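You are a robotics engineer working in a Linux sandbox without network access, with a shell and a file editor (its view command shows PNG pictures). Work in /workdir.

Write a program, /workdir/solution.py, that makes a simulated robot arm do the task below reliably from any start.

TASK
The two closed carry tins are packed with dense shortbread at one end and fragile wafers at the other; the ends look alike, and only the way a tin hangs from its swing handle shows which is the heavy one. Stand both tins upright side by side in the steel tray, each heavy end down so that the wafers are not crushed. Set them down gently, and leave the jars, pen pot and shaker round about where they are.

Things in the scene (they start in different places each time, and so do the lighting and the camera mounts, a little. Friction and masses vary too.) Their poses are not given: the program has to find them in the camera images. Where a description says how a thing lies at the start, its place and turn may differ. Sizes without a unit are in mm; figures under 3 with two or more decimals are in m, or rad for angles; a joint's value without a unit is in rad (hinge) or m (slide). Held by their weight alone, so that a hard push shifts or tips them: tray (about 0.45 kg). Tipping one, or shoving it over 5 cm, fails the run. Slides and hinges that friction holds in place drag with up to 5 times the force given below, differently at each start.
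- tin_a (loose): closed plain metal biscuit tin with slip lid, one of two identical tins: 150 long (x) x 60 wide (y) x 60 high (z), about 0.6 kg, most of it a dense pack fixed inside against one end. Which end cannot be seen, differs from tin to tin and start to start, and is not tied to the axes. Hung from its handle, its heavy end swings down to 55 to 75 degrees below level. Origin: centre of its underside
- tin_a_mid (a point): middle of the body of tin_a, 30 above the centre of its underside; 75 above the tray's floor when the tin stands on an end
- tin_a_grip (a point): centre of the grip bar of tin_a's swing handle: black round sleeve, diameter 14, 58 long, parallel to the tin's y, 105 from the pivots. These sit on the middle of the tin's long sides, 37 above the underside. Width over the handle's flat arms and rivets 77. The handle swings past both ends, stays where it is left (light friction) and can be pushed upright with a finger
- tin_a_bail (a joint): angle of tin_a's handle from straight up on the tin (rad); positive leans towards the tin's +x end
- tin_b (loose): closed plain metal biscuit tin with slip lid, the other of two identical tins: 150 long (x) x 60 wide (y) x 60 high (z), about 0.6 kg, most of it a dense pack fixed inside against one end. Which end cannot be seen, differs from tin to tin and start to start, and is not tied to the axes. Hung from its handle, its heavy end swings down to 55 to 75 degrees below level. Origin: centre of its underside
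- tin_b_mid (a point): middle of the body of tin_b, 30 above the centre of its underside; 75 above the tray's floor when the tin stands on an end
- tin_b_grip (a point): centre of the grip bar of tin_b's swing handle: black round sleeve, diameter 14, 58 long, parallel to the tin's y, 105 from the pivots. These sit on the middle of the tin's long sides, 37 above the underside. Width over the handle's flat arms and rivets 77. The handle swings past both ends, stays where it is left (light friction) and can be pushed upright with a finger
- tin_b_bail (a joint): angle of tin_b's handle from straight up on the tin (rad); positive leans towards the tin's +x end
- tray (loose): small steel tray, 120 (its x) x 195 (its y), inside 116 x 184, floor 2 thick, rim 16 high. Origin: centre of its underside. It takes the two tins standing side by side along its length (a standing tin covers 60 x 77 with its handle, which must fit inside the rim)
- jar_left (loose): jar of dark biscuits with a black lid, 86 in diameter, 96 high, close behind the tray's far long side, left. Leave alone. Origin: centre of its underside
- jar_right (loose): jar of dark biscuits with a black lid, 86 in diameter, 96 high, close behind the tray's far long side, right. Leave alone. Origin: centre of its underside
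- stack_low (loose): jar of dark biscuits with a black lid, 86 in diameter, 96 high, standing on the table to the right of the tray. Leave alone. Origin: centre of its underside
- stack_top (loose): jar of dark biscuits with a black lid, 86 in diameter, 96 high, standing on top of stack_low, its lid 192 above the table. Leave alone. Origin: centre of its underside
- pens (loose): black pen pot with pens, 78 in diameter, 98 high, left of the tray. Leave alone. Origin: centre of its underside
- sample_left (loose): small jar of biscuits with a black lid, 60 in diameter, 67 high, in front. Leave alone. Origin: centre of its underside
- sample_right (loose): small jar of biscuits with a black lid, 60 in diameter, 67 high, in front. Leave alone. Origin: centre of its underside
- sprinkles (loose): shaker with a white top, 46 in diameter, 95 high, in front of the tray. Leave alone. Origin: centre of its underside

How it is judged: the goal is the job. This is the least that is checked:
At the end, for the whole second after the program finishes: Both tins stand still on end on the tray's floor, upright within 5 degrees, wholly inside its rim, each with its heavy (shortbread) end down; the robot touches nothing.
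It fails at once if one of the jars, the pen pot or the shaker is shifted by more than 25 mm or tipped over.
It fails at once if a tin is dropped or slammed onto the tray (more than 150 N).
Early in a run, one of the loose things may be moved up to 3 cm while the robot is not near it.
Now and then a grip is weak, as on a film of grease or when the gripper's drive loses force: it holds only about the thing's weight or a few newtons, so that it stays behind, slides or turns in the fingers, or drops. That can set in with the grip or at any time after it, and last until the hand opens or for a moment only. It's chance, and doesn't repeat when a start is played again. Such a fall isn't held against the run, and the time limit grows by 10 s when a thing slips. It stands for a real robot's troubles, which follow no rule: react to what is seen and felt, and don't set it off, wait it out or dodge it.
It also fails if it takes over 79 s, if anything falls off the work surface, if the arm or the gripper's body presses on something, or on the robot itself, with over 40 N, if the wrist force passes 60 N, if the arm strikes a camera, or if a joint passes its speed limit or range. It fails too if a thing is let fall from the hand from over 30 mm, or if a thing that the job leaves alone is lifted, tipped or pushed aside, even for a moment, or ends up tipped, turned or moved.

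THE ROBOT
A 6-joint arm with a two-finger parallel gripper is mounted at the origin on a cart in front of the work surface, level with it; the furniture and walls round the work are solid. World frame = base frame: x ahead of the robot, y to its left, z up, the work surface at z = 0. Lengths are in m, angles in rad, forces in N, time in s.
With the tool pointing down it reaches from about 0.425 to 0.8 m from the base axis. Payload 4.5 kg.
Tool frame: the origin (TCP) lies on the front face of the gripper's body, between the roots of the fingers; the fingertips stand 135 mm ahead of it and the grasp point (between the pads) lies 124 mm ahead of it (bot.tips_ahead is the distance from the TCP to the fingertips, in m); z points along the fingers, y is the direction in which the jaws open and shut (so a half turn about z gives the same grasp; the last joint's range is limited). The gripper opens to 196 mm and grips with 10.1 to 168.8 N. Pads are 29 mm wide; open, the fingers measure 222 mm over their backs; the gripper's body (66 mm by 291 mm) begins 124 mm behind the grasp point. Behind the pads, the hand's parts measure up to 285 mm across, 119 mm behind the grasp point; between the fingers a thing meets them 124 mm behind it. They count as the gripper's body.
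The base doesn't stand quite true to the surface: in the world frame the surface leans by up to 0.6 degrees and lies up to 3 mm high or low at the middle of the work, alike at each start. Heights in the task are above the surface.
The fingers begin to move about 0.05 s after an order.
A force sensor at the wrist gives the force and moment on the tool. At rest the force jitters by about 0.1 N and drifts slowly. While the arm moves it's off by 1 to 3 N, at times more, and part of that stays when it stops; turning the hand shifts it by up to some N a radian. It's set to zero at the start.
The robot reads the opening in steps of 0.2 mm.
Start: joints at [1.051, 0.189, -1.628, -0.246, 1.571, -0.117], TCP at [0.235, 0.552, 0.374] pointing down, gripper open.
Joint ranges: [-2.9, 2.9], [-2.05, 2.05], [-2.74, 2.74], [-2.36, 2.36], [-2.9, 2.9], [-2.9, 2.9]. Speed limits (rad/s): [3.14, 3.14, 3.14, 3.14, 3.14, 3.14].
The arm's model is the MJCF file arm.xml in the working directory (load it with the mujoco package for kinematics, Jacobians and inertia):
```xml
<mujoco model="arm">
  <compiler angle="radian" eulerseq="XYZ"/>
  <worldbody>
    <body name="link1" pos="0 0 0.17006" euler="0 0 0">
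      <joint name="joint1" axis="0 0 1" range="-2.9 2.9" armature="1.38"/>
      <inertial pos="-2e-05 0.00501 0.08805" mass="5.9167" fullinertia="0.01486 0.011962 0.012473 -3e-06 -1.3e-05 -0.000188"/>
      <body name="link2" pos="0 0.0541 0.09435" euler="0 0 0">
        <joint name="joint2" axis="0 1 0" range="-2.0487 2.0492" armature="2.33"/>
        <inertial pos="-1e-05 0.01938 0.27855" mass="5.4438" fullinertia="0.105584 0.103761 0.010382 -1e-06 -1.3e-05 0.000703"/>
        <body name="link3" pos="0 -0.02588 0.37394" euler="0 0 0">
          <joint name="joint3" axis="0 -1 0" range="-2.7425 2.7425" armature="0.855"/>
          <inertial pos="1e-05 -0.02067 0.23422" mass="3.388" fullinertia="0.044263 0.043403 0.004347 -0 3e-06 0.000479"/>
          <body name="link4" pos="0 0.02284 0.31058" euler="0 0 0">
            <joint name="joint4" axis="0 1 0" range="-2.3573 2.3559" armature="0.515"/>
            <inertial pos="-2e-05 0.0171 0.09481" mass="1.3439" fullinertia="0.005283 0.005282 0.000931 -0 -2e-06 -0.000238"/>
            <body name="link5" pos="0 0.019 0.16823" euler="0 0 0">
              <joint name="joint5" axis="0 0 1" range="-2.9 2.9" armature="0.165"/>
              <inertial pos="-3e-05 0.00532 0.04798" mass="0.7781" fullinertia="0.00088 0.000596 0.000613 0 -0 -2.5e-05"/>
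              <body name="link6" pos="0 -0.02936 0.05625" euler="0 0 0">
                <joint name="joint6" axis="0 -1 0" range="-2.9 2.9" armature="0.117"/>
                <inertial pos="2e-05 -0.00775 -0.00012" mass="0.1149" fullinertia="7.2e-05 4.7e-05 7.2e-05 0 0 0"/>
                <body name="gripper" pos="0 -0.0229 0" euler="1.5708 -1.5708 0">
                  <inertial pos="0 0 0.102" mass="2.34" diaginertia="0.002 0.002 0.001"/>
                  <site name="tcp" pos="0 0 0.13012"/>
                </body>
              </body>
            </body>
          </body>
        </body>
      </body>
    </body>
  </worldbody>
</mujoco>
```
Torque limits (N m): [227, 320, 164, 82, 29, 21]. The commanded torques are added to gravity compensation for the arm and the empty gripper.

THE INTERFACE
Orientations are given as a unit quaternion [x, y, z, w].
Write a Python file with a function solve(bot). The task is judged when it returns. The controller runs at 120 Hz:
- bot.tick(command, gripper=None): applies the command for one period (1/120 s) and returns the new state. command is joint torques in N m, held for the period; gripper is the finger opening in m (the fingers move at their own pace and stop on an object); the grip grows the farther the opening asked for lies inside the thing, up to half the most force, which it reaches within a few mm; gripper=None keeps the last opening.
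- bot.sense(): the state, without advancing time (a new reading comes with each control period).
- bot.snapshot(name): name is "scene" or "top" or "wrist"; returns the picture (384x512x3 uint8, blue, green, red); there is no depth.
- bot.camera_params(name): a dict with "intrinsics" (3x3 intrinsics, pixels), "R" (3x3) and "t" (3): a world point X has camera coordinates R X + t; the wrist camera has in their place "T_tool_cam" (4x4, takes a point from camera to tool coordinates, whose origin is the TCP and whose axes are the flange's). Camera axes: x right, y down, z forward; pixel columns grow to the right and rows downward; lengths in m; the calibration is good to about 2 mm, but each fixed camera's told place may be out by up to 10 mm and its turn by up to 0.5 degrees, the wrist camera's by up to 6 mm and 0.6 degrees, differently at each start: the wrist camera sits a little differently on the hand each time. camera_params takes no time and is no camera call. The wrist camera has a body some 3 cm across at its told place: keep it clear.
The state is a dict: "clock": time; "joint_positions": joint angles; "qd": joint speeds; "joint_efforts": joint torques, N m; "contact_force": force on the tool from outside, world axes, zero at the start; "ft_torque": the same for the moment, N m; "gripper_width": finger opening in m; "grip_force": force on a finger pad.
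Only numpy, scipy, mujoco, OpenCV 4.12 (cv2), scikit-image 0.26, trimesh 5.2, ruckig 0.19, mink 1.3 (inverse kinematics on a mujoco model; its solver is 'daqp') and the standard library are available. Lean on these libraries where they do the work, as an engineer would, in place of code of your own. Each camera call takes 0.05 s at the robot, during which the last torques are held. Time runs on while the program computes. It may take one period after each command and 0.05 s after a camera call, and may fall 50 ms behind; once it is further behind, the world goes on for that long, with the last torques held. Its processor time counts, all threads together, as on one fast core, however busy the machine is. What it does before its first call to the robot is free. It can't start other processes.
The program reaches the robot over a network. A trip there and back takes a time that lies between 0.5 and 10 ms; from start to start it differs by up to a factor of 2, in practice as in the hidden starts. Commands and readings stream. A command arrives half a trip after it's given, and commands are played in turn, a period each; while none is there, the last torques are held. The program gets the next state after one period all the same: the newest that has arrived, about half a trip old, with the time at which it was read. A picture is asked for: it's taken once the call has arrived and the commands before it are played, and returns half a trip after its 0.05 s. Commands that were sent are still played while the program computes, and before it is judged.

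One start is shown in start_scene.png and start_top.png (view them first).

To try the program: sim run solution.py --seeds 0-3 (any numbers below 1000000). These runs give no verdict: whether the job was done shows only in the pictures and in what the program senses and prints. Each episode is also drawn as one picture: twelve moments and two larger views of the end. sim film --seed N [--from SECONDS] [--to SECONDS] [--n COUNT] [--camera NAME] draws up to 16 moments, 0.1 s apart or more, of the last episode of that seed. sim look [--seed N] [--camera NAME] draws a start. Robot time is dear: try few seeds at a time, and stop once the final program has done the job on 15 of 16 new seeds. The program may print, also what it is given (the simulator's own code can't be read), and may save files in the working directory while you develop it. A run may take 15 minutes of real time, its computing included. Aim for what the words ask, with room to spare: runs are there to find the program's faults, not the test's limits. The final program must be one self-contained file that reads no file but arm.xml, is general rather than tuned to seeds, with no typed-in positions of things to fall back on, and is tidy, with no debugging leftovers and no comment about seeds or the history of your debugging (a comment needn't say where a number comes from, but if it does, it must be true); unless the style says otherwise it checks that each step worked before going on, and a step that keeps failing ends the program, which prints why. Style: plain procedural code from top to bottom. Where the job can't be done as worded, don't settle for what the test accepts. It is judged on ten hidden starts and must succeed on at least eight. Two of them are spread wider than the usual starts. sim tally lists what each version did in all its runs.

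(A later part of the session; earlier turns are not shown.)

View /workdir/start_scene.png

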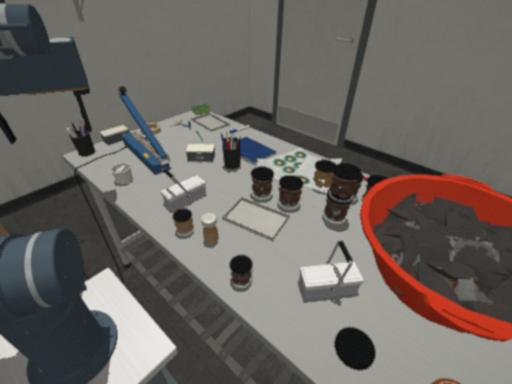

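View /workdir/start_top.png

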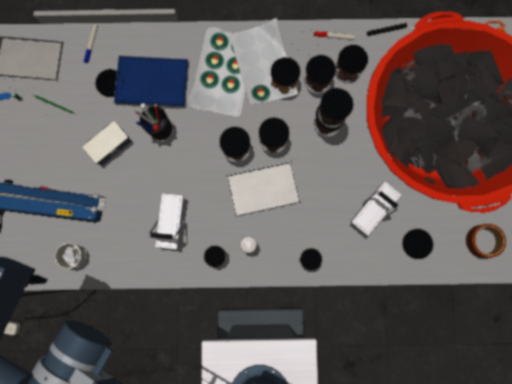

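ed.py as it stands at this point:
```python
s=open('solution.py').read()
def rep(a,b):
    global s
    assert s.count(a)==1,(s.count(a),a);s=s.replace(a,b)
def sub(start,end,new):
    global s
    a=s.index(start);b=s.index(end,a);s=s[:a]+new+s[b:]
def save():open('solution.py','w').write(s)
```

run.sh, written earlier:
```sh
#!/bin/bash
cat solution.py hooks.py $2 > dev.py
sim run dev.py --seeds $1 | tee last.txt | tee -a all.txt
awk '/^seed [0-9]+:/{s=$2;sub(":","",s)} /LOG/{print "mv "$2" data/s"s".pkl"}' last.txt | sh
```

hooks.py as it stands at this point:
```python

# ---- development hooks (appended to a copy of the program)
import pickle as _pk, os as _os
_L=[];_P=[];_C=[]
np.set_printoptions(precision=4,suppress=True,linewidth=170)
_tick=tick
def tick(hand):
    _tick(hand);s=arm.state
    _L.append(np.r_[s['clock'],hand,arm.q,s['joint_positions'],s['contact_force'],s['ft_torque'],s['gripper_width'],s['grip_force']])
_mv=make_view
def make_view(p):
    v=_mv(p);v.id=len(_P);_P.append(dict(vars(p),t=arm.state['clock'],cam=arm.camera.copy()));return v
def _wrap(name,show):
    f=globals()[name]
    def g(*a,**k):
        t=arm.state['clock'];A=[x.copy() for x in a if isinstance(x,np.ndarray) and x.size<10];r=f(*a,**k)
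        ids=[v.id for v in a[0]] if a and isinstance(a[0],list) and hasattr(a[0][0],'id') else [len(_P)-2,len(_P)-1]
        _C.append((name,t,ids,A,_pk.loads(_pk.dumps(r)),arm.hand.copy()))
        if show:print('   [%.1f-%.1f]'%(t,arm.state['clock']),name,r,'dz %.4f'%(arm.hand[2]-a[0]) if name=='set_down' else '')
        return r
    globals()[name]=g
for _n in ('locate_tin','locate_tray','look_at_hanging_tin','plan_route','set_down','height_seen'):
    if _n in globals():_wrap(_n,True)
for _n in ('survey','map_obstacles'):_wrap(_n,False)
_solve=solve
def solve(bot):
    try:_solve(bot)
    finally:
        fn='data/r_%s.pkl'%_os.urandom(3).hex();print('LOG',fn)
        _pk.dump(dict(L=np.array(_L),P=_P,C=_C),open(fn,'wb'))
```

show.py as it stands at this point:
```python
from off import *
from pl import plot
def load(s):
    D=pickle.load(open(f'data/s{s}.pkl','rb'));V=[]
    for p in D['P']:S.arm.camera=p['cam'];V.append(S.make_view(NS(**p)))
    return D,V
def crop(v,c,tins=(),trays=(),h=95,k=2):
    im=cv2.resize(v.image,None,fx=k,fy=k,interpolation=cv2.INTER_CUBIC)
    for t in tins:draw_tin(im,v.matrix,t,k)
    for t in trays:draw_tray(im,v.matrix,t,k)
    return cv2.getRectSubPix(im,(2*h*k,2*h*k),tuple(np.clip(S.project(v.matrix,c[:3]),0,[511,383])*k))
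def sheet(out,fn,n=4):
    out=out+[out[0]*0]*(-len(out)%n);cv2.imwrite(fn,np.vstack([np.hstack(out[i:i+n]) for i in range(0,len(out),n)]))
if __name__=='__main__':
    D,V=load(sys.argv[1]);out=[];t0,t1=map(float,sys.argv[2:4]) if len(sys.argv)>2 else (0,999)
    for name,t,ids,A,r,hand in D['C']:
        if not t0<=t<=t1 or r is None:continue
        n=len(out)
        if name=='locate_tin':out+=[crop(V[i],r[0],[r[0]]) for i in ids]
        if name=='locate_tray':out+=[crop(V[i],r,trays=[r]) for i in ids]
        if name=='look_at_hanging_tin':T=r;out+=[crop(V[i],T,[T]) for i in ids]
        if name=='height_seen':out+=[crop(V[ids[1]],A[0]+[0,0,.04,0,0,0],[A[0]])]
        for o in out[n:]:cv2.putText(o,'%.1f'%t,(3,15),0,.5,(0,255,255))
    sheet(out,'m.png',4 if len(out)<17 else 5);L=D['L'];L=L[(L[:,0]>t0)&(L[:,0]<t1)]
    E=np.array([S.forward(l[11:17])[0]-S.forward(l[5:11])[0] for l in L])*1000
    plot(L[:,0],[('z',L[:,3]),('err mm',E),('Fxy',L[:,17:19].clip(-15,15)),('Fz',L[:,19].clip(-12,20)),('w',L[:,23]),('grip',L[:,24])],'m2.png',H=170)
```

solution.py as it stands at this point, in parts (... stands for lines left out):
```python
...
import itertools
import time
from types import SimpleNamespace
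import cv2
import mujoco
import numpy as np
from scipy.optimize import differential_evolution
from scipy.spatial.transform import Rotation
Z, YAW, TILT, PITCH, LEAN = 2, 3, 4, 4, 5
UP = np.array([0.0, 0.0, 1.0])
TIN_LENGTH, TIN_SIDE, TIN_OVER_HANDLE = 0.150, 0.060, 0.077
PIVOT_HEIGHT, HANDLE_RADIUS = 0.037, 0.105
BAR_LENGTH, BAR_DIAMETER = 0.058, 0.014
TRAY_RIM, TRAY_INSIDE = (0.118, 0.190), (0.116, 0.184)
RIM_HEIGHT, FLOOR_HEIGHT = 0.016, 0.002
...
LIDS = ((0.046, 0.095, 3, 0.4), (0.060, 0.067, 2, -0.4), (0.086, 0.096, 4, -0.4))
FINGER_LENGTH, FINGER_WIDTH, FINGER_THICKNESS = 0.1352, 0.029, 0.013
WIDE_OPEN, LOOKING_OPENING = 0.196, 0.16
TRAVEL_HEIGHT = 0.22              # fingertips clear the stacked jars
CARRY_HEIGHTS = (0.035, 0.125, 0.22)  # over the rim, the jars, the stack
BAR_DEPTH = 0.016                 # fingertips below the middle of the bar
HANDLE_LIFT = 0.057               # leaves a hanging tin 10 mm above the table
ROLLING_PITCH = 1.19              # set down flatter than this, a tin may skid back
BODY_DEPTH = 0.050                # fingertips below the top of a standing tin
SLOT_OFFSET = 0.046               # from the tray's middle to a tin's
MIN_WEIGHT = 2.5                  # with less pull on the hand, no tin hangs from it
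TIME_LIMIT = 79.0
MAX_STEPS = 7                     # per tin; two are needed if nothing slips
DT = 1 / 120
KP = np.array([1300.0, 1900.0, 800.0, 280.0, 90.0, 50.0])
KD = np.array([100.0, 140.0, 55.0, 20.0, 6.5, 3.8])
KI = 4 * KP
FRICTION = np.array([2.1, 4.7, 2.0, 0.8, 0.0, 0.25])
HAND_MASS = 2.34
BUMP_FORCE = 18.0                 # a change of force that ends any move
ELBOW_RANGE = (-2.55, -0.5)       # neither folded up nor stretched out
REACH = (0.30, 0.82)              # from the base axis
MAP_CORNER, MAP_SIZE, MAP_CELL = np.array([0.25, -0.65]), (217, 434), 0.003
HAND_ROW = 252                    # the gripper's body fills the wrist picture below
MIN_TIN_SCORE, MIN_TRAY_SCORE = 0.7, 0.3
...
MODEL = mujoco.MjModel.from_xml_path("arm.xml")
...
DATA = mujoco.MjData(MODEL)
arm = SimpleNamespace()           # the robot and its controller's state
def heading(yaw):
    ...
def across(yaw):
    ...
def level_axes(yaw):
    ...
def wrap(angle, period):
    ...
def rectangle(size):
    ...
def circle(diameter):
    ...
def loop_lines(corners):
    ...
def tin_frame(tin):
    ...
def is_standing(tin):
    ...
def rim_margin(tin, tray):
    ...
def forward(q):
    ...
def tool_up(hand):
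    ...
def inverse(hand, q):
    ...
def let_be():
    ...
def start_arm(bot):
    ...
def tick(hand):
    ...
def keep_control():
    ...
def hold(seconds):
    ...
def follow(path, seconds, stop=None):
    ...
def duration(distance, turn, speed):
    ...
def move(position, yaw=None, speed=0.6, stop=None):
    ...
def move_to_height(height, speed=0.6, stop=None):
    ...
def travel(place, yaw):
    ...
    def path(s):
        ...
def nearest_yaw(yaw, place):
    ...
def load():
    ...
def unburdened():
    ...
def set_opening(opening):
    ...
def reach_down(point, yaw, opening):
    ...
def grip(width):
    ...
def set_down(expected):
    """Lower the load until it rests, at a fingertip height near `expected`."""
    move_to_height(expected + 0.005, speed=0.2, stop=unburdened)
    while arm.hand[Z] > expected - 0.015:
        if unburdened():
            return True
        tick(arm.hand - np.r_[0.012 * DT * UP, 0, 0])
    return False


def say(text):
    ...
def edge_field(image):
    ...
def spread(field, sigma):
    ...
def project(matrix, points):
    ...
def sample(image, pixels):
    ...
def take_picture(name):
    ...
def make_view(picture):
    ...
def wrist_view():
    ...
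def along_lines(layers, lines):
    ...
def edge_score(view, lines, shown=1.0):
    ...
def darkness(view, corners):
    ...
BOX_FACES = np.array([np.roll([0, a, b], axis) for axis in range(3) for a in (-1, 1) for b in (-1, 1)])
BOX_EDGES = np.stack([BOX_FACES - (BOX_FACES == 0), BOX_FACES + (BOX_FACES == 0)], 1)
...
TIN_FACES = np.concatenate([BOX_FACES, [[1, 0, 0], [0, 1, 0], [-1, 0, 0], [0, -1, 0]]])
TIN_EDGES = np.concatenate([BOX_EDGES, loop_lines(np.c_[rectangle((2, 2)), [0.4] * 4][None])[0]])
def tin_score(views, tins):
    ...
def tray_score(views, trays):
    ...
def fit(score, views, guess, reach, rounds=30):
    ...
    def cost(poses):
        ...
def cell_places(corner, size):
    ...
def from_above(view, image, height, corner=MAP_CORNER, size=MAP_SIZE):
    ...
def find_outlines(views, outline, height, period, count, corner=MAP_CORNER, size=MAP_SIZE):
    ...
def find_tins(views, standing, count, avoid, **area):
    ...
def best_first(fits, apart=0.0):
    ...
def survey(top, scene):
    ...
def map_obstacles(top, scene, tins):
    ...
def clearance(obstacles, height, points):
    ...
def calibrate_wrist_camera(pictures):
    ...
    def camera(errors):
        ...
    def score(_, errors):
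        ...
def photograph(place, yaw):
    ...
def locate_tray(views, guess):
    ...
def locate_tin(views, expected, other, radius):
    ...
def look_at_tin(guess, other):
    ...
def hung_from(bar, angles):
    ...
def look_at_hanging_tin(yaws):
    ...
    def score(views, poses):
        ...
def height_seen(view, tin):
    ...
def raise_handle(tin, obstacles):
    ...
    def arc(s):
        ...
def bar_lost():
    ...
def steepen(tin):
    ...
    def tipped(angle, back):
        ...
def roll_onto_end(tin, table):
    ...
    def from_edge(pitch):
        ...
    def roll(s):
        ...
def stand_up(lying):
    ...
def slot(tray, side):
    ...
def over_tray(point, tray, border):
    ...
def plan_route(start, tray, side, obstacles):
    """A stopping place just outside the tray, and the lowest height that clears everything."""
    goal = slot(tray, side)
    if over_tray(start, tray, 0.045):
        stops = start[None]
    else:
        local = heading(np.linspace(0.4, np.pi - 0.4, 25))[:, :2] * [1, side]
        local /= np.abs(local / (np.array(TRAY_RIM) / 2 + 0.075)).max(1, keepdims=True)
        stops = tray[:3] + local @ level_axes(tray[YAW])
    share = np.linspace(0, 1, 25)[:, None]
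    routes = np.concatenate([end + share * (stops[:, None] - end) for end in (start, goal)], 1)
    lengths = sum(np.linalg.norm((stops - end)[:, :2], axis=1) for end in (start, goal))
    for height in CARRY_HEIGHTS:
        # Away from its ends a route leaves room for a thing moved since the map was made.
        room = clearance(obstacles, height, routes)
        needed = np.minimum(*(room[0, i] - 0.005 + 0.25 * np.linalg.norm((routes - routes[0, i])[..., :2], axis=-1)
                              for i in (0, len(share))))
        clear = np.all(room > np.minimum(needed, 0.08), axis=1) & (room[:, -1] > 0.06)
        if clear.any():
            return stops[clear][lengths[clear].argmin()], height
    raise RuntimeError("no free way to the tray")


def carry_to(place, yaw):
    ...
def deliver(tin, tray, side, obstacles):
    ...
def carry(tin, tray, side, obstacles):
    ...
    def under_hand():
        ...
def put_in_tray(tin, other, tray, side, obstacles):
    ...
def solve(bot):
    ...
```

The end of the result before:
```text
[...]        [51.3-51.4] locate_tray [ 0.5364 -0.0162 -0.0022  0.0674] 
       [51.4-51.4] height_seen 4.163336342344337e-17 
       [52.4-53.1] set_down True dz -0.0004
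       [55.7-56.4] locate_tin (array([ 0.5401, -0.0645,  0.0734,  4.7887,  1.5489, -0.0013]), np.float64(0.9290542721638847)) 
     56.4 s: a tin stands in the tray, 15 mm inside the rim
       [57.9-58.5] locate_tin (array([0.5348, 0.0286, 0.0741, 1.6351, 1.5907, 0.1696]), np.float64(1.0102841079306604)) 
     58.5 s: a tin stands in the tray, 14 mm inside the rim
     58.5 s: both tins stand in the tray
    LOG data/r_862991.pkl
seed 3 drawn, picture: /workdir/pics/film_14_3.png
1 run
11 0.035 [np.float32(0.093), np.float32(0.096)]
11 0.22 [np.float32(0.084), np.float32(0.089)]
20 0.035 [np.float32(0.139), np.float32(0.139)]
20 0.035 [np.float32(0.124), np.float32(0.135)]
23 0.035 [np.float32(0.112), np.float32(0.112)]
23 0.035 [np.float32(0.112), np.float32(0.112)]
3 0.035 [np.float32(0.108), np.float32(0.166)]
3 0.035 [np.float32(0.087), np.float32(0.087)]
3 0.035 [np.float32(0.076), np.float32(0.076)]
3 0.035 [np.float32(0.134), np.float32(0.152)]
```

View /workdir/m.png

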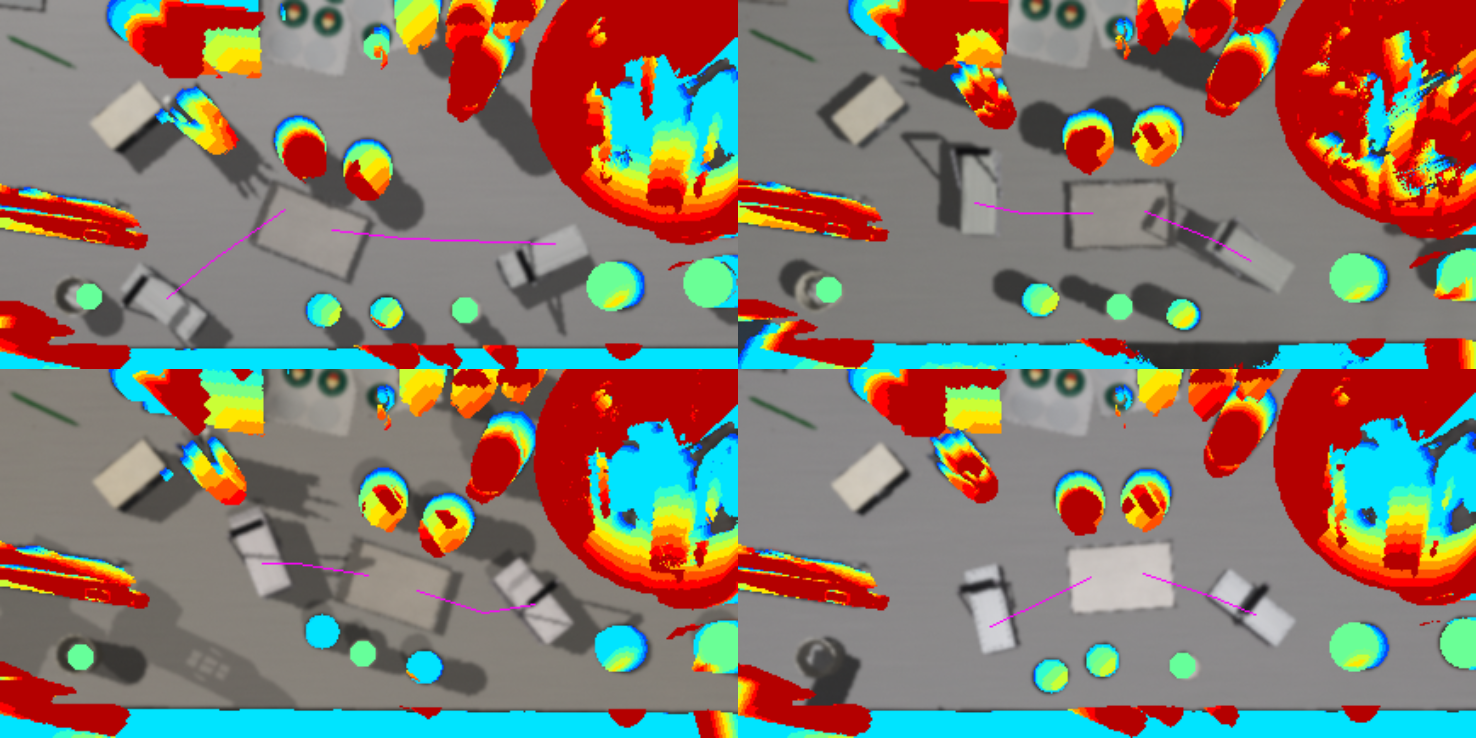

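```bash
cd /workdir; python - <<'E'
from ed import *
rep("expected - 0.015","expected - 0.025")
rep("room[0, i] - 0.005 + 0.25 *","room[0, i] - 0.008 + 0.2 *")
rep("np.minimum(needed, 0.08)","np.minimum(needed, 0.075)")
save()
h=open('hooks.py').read().replace("    try:_solve(bot)\n","    try:\n        _solve(bot);travel(np.array([.3,.5]),1.17) if 0 else None;move_to_height(.3);move([.3,.5,.3],1.17);hold(.2);make_view(take_picture('top'));make_view(take_picture('scene'))\n");open('hooks.py','w').write(h)
E
./run.sh 28,33,34,36,40 | grep -v -e height_seen -e set_down -e locate_tray; cat > diff.py <<'E'
from show import *
out=[]
for s in sys.argv[1:]:
    P=pickle.load(open(f'data/s{s}.pkl','rb'))['P'];a,b=P[0]['image'],P[-2]['image'];c,d=P[1]['image'],P[-1]['image']
    out+=[x[70:300,90:460] for x in (a,b,cv2.absdiff(a,b).clip(0,63)*4)]+[d[110:340,60:430]]
sheet(out,'m.png')
E
python diff.py 28 33 34 36 40
```

View /workdir/m.png

```text
seed 28: ran (57.23 s, 1.82 s of it while the program computed)
  peaks (forces smoothed over 0.04 s; joint_speed as a share of its limit): {'wrist_N': 11.25, 'joint_speed': 0.64}
  printed:
       [6.5-7.1] locate_tin (array([ 0.4422,  0.2583,  0.03  ,  0.7275,  0.0147, -0.559 ]), np.float64(1.192763939438074)) 
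       [11.7-12.1] look_at_hanging_tin [0.4365 0.2533 0.0903 0.7152 1.0094 0.0174] 
     12.1 s: a tin of 6.9 N hangs 58 degrees below level
       [13.0-13.2] look_at_hanging_tin [0.4337 0.2504 0.0909 0.7284 1.2774 0.2845] 
       [15.2-15.5] look_at_hanging_tin [0.4488 0.2639 0.0755 0.7228 1.5931 0.0295] 
       [17.9-18.6] locate_tin (array([0.4483, 0.2635, 0.0766, 0.7268, 1.5697, 0.0376]), np.float64(0.9283682457823184)) 
       [20.8-20.8] plan_route (array([ 0.4796,  0.1691, -0.0015]), 0.035) 
       [27.0-27.6] locate_tin (array([0.5227, 0.0521, 0.0769, 1.781 , 1.5828, 0.0184]), np.float64(0.90352984153569)) 
     27.6 s: a tin stands in the tray, 15 mm inside the rim
       [30.5-31.2] locate_tin (array([ 0.4621, -0.195 ,  0.0337,  0.0359,  0.0032,  0.627 ]), np.float64(1.2489197360815076)) 
       [35.9-36.3] look_at_hanging_tin [ 0.4552 -0.1953  0.0958  0.0509  1.3062  0.0025] 
     36.3 s: a tin of 6.2 N hangs 75 degrees below level
       [38.4-38.6] look_at_hanging_tin [ 0.4732 -0.1943  0.078   0.0436  1.576   0.0269] 
       [41.1-41.7] locate_tin (array([ 0.4748, -0.1963,  0.0761,  0.0382,  1.5587,  0.007 ]), np.float64(1.0283928414578019)) 
       [43.9-43.9] plan_route (array([ 0.5329, -0.1672, -0.0015]), 0.035) 
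       [50.6-51.2] locate_tin (array([ 0.5411, -0.0395,  0.0777, -1.3555,  1.5556,  0.0056]), np.float64(1.010843896516379)) 
     51.2 s: a tin stands in the tray, 15 mm inside the rim
       [52.7-53.4] locate_tin (array([0.5231, 0.0506, 0.0793, 1.7899, 1.5655, 0.0323]), np.float64(0.9439147050439427)) 
     53.4 s: a tin stands in the tray, 16 mm inside the rim
     53.4 s: both tins stand in the tray
    LOG data/r_386169.pkl
seed 33: ran (56.39 s, 1.62 s of it while the program computed)
  peaks (forces smoothed over 0.04 s; joint_speed as a share of its limit): {'wrist_N': 9.97, 'joint_speed': 0.63}
  printed:
       [5.3-5.8] locate_tin (array([0.562 , 0.2808, 0.0314, 2.1927, 0.0178, 0.6657]), np.float64(1.2531923339907536)) 
       [10.6-11.0] look_at_hanging_tin [ 0.5589  0.2852  0.092   5.3346  1.0634 -0.0085] 
     11.0 s: a tin of 5.8 N hangs 61 degrees below level
       [11.8-12.1] look_at_hanging_tin [0.5594 0.2843 0.0926 5.3374 1.2781 0.2028] 
       [14.1-14.4] look_at_hanging_tin [0.5701 0.2696 0.0761 5.3375 1.5847 0.0211] 
       [16.9-17.5] locate_tin (array([0.5714, 0.2686, 0.0724, 5.3406, 1.5605, 0.0056]), np.float64(1.004811781221803)) 
       [19.8-19.8] plan_route (array([ 0.5378,  0.1797, -0.0008]), 0.035) 
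       [25.4-26.1] locate_tin (array([0.4959, 0.0599, 0.0735, 4.5023, 1.5533, 0.0009]), np.float64(0.9642820725947427)) 
     26.1 s: a tin stands in the tray, 17 mm inside the rim
       [29.2-29.8] locate_tin (array([ 0.4631, -0.3663,  0.0325,  2.6022,  0.0164,  0.2251]), np.float64(1.1268279574391413)) 
       [34.0-34.4] look_at_hanging_tin [ 0.4581 -0.3632  0.0947  5.74    1.3126 -0.0101] 
     34.4 s: a tin of 6.1 N hangs 75 degrees below level
       [36.4-36.7] look_at_hanging_tin [ 0.472  -0.3717  0.0777  5.7486  1.5844  0.027 ] 
       [39.1-39.7] locate_tin (array([ 0.4739, -0.3728,  0.0749,  5.7464,  1.561 ,  0.0093]), np.float64(1.0124485212159202)) 
       [41.9-41.9] plan_route (array([ 0.4701, -0.1535, -0.0008]), 0.125) 
       [50.0-50.6] locate_tin (array([ 0.4781, -0.0296,  0.074 ,  4.5017,  1.5553,  0.0065]), np.float64(0.9696305666558117)) 
     50.6 s: a tin stands in the tray, 15 mm inside the rim
       [52.0-52.7] locate_tin (array([ 0.4956,  0.0596,  0.0734,  4.5109,  1.5571, -0.0027]), np.float64(0.9502524865980906)) 
     52.7 s: a tin stands in the tray, 18 mm inside the rim
     52.7 s: both tins stand in the tray
    LOG data/r_14ab94.pkl
seed 34: ran (54.85 s, 1.56 s of it while the program computed)
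  peaks (forces smoothed over 0.04 s; joint_speed as a share of its limit): {'wrist_N': 9.79, 'joint_speed': 0.65}
  printed:
       [6.1-6.7] locate_tin (array([ 0.4855,  0.2152,  0.0313,  1.8995,  0.0174, -0.4405]), np.float64(1.215902561675703)) 
       [11.2-11.6] look_at_hanging_tin [0.4879 0.208  0.092  1.8984 1.0856 0.0142] 
     11.6 s: a tin of 5.6 N hangs 62 degrees below level
       [12.3-12.6] look_at_hanging_tin [0.4871 0.2105 0.0927 1.8981 1.2819 0.2079] 
       [14.5-14.8] look_at_hanging_tin [0.4809 0.229  0.0765 1.9038 1.5846 0.0326] 
       [17.3-17.9] locate_tin (array([0.4805, 0.2294, 0.0748, 1.9019, 1.5885, 0.0225]), np.float64(0.9722040773710634)) 
       [20.1-20.1] plan_route (array([0.5374, 0.093 , 0.0008]), 0.035) 
       [26.2-26.8] locate_tin (array([ 0.586 , -0.0275,  0.078 ,  1.6974,  1.5848,  0.0208]), np.float64(0.9788802627303367)) 
     26.8 s: a tin stands in the tray, 17 mm inside the rim
       [29.1-29.8] locate_tin (array([ 0.408 , -0.1485,  0.0321,  2.5353, -0.0121, -0.5077]), np.float64(1.2334776983566265)) 
       [34.3-34.6] look_at_hanging_tin [ 0.4025 -0.1446  0.0942  5.6724  1.2994  0.    ] 
     34.6 s: a tin of 5.5 N hangs 74 degrees below level
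       [36.7-37.0] look_at_hanging_tin [ 0.4177 -0.1552  0.0772  5.67    1.5676  0.0257] 
       [39.4-40.0] locate_tin (array([ 0.4192, -0.1566,  0.0749,  5.6756,  1.5543,  0.0035]), np.float64(1.0179796520572097)) 
       [42.2-42.2] plan_route (array([ 0.4655, -0.1442,  0.0008]), 0.035) 
       [47.9-48.6] locate_tin (array([ 0.5968, -0.1185,  0.0776,  4.8398,  1.5559,  0.0008]), np.float64(1.01603283030456)) 
     48.6 s: a tin stands in the tray, 15 mm inside the rim
       [50.1-50.7] locate_tin (array([ 0.5861, -0.0275,  0.0785,  1.6922,  1.5865,  0.0218]), np.float64(0.9693516907812917)) 
     50.7 s: a tin stands in the tray, 18 mm inside the rim
     50.7 s: both tins stand in the tray
    LOG data/r_f9a3ce.pkl
seed 36: ran (55.23 s, 1.52 s of it while the program computed)
  peaks (forces smoothed over 0.04 s; joint_speed as a share of its limit): {'wrist_N': 10.46, 'joint_speed': 0.65}
  printed:
       [5.5-6.0] locate_tin (array([ 0.5669,  0.3042,  0.0299,  0.9087, -0.011 , -0.3962]), np.float64(1.188776843453496)) 
       [10.4-10.8] look_at_hanging_tin [ 0.57    0.3082  0.0911  4.059   1.164  -0.0114] 
     10.8 s: a tin of 6.1 N hangs 67 degrees below level
       [11.5-11.7] look_at_hanging_tin [0.5646 0.3007 0.0917 4.0418 1.2835 0.1072] 
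       [13.8-14.1] look_at_hanging_tin [0.554  0.2877 0.0737 4.0529 1.5711 0.0358] 
       [16.5-17.1] locate_tin (array([0.5523, 0.2856, 0.0719, 4.0552, 1.5576, 0.0036]), np.float64(1.031028574461001)) 
       [19.4-19.4] plan_route (array([ 0.5497,  0.2454, -0.0008]), 0.035) 
       [24.9-25.6] locate_tin (array([0.5412, 0.1208, 0.0742, 4.6374, 1.561 , 0.0062]), np.float64(1.0143939680475356)) 
     25.6 s: a tin stands in the tray, 17 mm inside the rim
       [28.1-28.7] locate_tin (array([ 0.4327, -0.293 ,  0.0306,  1.5509,  0.0305, -0.6173]), np.float64(1.2173912712223203)) 
       [33.4-33.8] look_at_hanging_tin [ 0.4325 -0.2986  0.0912  1.5402  1.053  -0.0023] 
     33.8 s: a tin of 6.1 N hangs 60 degrees below level
       [34.6-34.9] look_at_hanging_tin [ 0.4328 -0.3009  0.0923  1.5529  1.2784  0.2422] 
       [36.9-37.2] look_at_hanging_tin [ 0.4331 -0.2805  0.0746  1.5516  1.5913  0.0281] 
       [39.6-40.2] locate_tin (array([ 0.4328, -0.2776,  0.0736,  1.5483,  1.5415, -0.0089]), np.float64(0.9964396431382149)) 
       [42.5-42.5] plan_route (array([ 0.4889, -0.0908, -0.0008]), 0.035) 
       [48.9-49.5] locate_tin (array([0.534 , 0.0308, 0.0757, 1.4881, 1.5699, 0.0115]), np.float64(1.0012456797845108)) 
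     49.5 s: a tin stands in the tray, 17 mm inside the rim
       [51.0-51.6] locate_tin (array([0.5413, 0.1207, 0.0742, 4.6373, 1.557 , 0.0038]), np.float64(1.0230864633326453)) 
     51.6 s: a tin stands in the tray, 17 mm inside the rim
     51.6 s: both tins stand in the tray
    LOG data/r_c31650.pkl
seed 40: ran (58.73 s, 1.77 s of it while the program computed)
  peaks (forces smoothed over 0.04 s; joint_speed as a share of its limit): {'wrist_N': 10.77, 'joint_speed': 0.64}
  printed:
       [5.8-6.6] locate_tin (array([ 0.5697,  0.282 ,  0.03  ,  0.8262, -0.0018,  0.6385]), np.float64(1.2516003245323195)) 
       [11.3-11.7] look_at_hanging_tin [0.5643 0.2761 0.0909 0.8219 1.1137 0.0163] 
     11.7 s: a tin of 6.6 N hangs 64 degrees below level
       [12.4-12.7] look_at_hanging_tin [0.5678 0.2799 0.0915 0.8231 1.2771 0.1808] 
       [14.7-15.0] look_at_hanging_tin [0.5813 0.2944 0.0757 0.8177 1.5687 0.0349] 
       [17.4-18.1] locate_tin (array([0.582 , 0.2936, 0.0732, 0.8225, 1.563 , 0.0319]), np.float64(0.8961323019028303)) 
       [20.4-20.4] plan_route (array([ 0.5491,  0.1577, -0.0027]), 0.035) 
       [26.3-26.9] locate_tin (array([0.5229, 0.0354, 0.0761, 1.2193, 1.5632, 0.0334]), np.float64(0.8809919781937926)) 
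     26.9 s: a tin stands in the tray, 16 mm inside the rim
       [29.2-29.8] locate_tin (array([ 0.5436, -0.2486,  0.0314,  1.7942, -0.0126,  0.6292]), np.float64(1.2163131756599412)) 
       [34.5-34.8] look_at_hanging_tin [ 0.5454 -0.2569  0.0914  1.7804  0.944   0.0259] 
     34.8 s: a tin of 5.6 N hangs 54 degrees below level
       [35.8-36.0] look_at_hanging_tin [ 0.548  -0.2658  0.0918  1.7989  1.2743  0.3537] 
       [38.1-38.4] look_at_hanging_tin [ 0.5431 -0.2466  0.0754  1.7697  1.6008  0.0398] 
       [40.8-41.4] locate_tin (array([ 0.5436, -0.247 ,  0.0755,  1.7965,  1.561 ,  0.0359]), np.float64(0.9254945292807929)) 
       [43.6-43.6] plan_route (array([ 0.5317, -0.1983, -0.0027]), 0.22) 
       [52.2-52.8] locate_tin (array([ 0.4904, -0.0506,  0.0783,  1.2137,  1.5674,  0.0286]), np.float64(0.8429773924385962)) 
     52.8 s: a tin stands in the tray, 16 mm inside the rim
       [54.4-54.9] locate_tin (array([0.5232, 0.0355, 0.0758, 1.216 , 1.5643, 0.0307]), np.float64(0.9081445071805451)) 
     54.9 s: a tin stands in the tray, 16 mm inside the rim
     54.9 s: both tins stand in the tray
    LOG data/r_3310c3.pkl
seed 28 drawn, picture: /workdir/pics/film_19_28.png
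seed 33 drawn, picture: /workdir/pics/film_19_33.png
seed 34 drawn, picture: /workdir/pics/film_19_34.png
seed 36 drawn, picture: /workdir/pics/film_19_36.png
seed 40 drawn, picture: /workdir/pics/film_19_40.png
5 run
```

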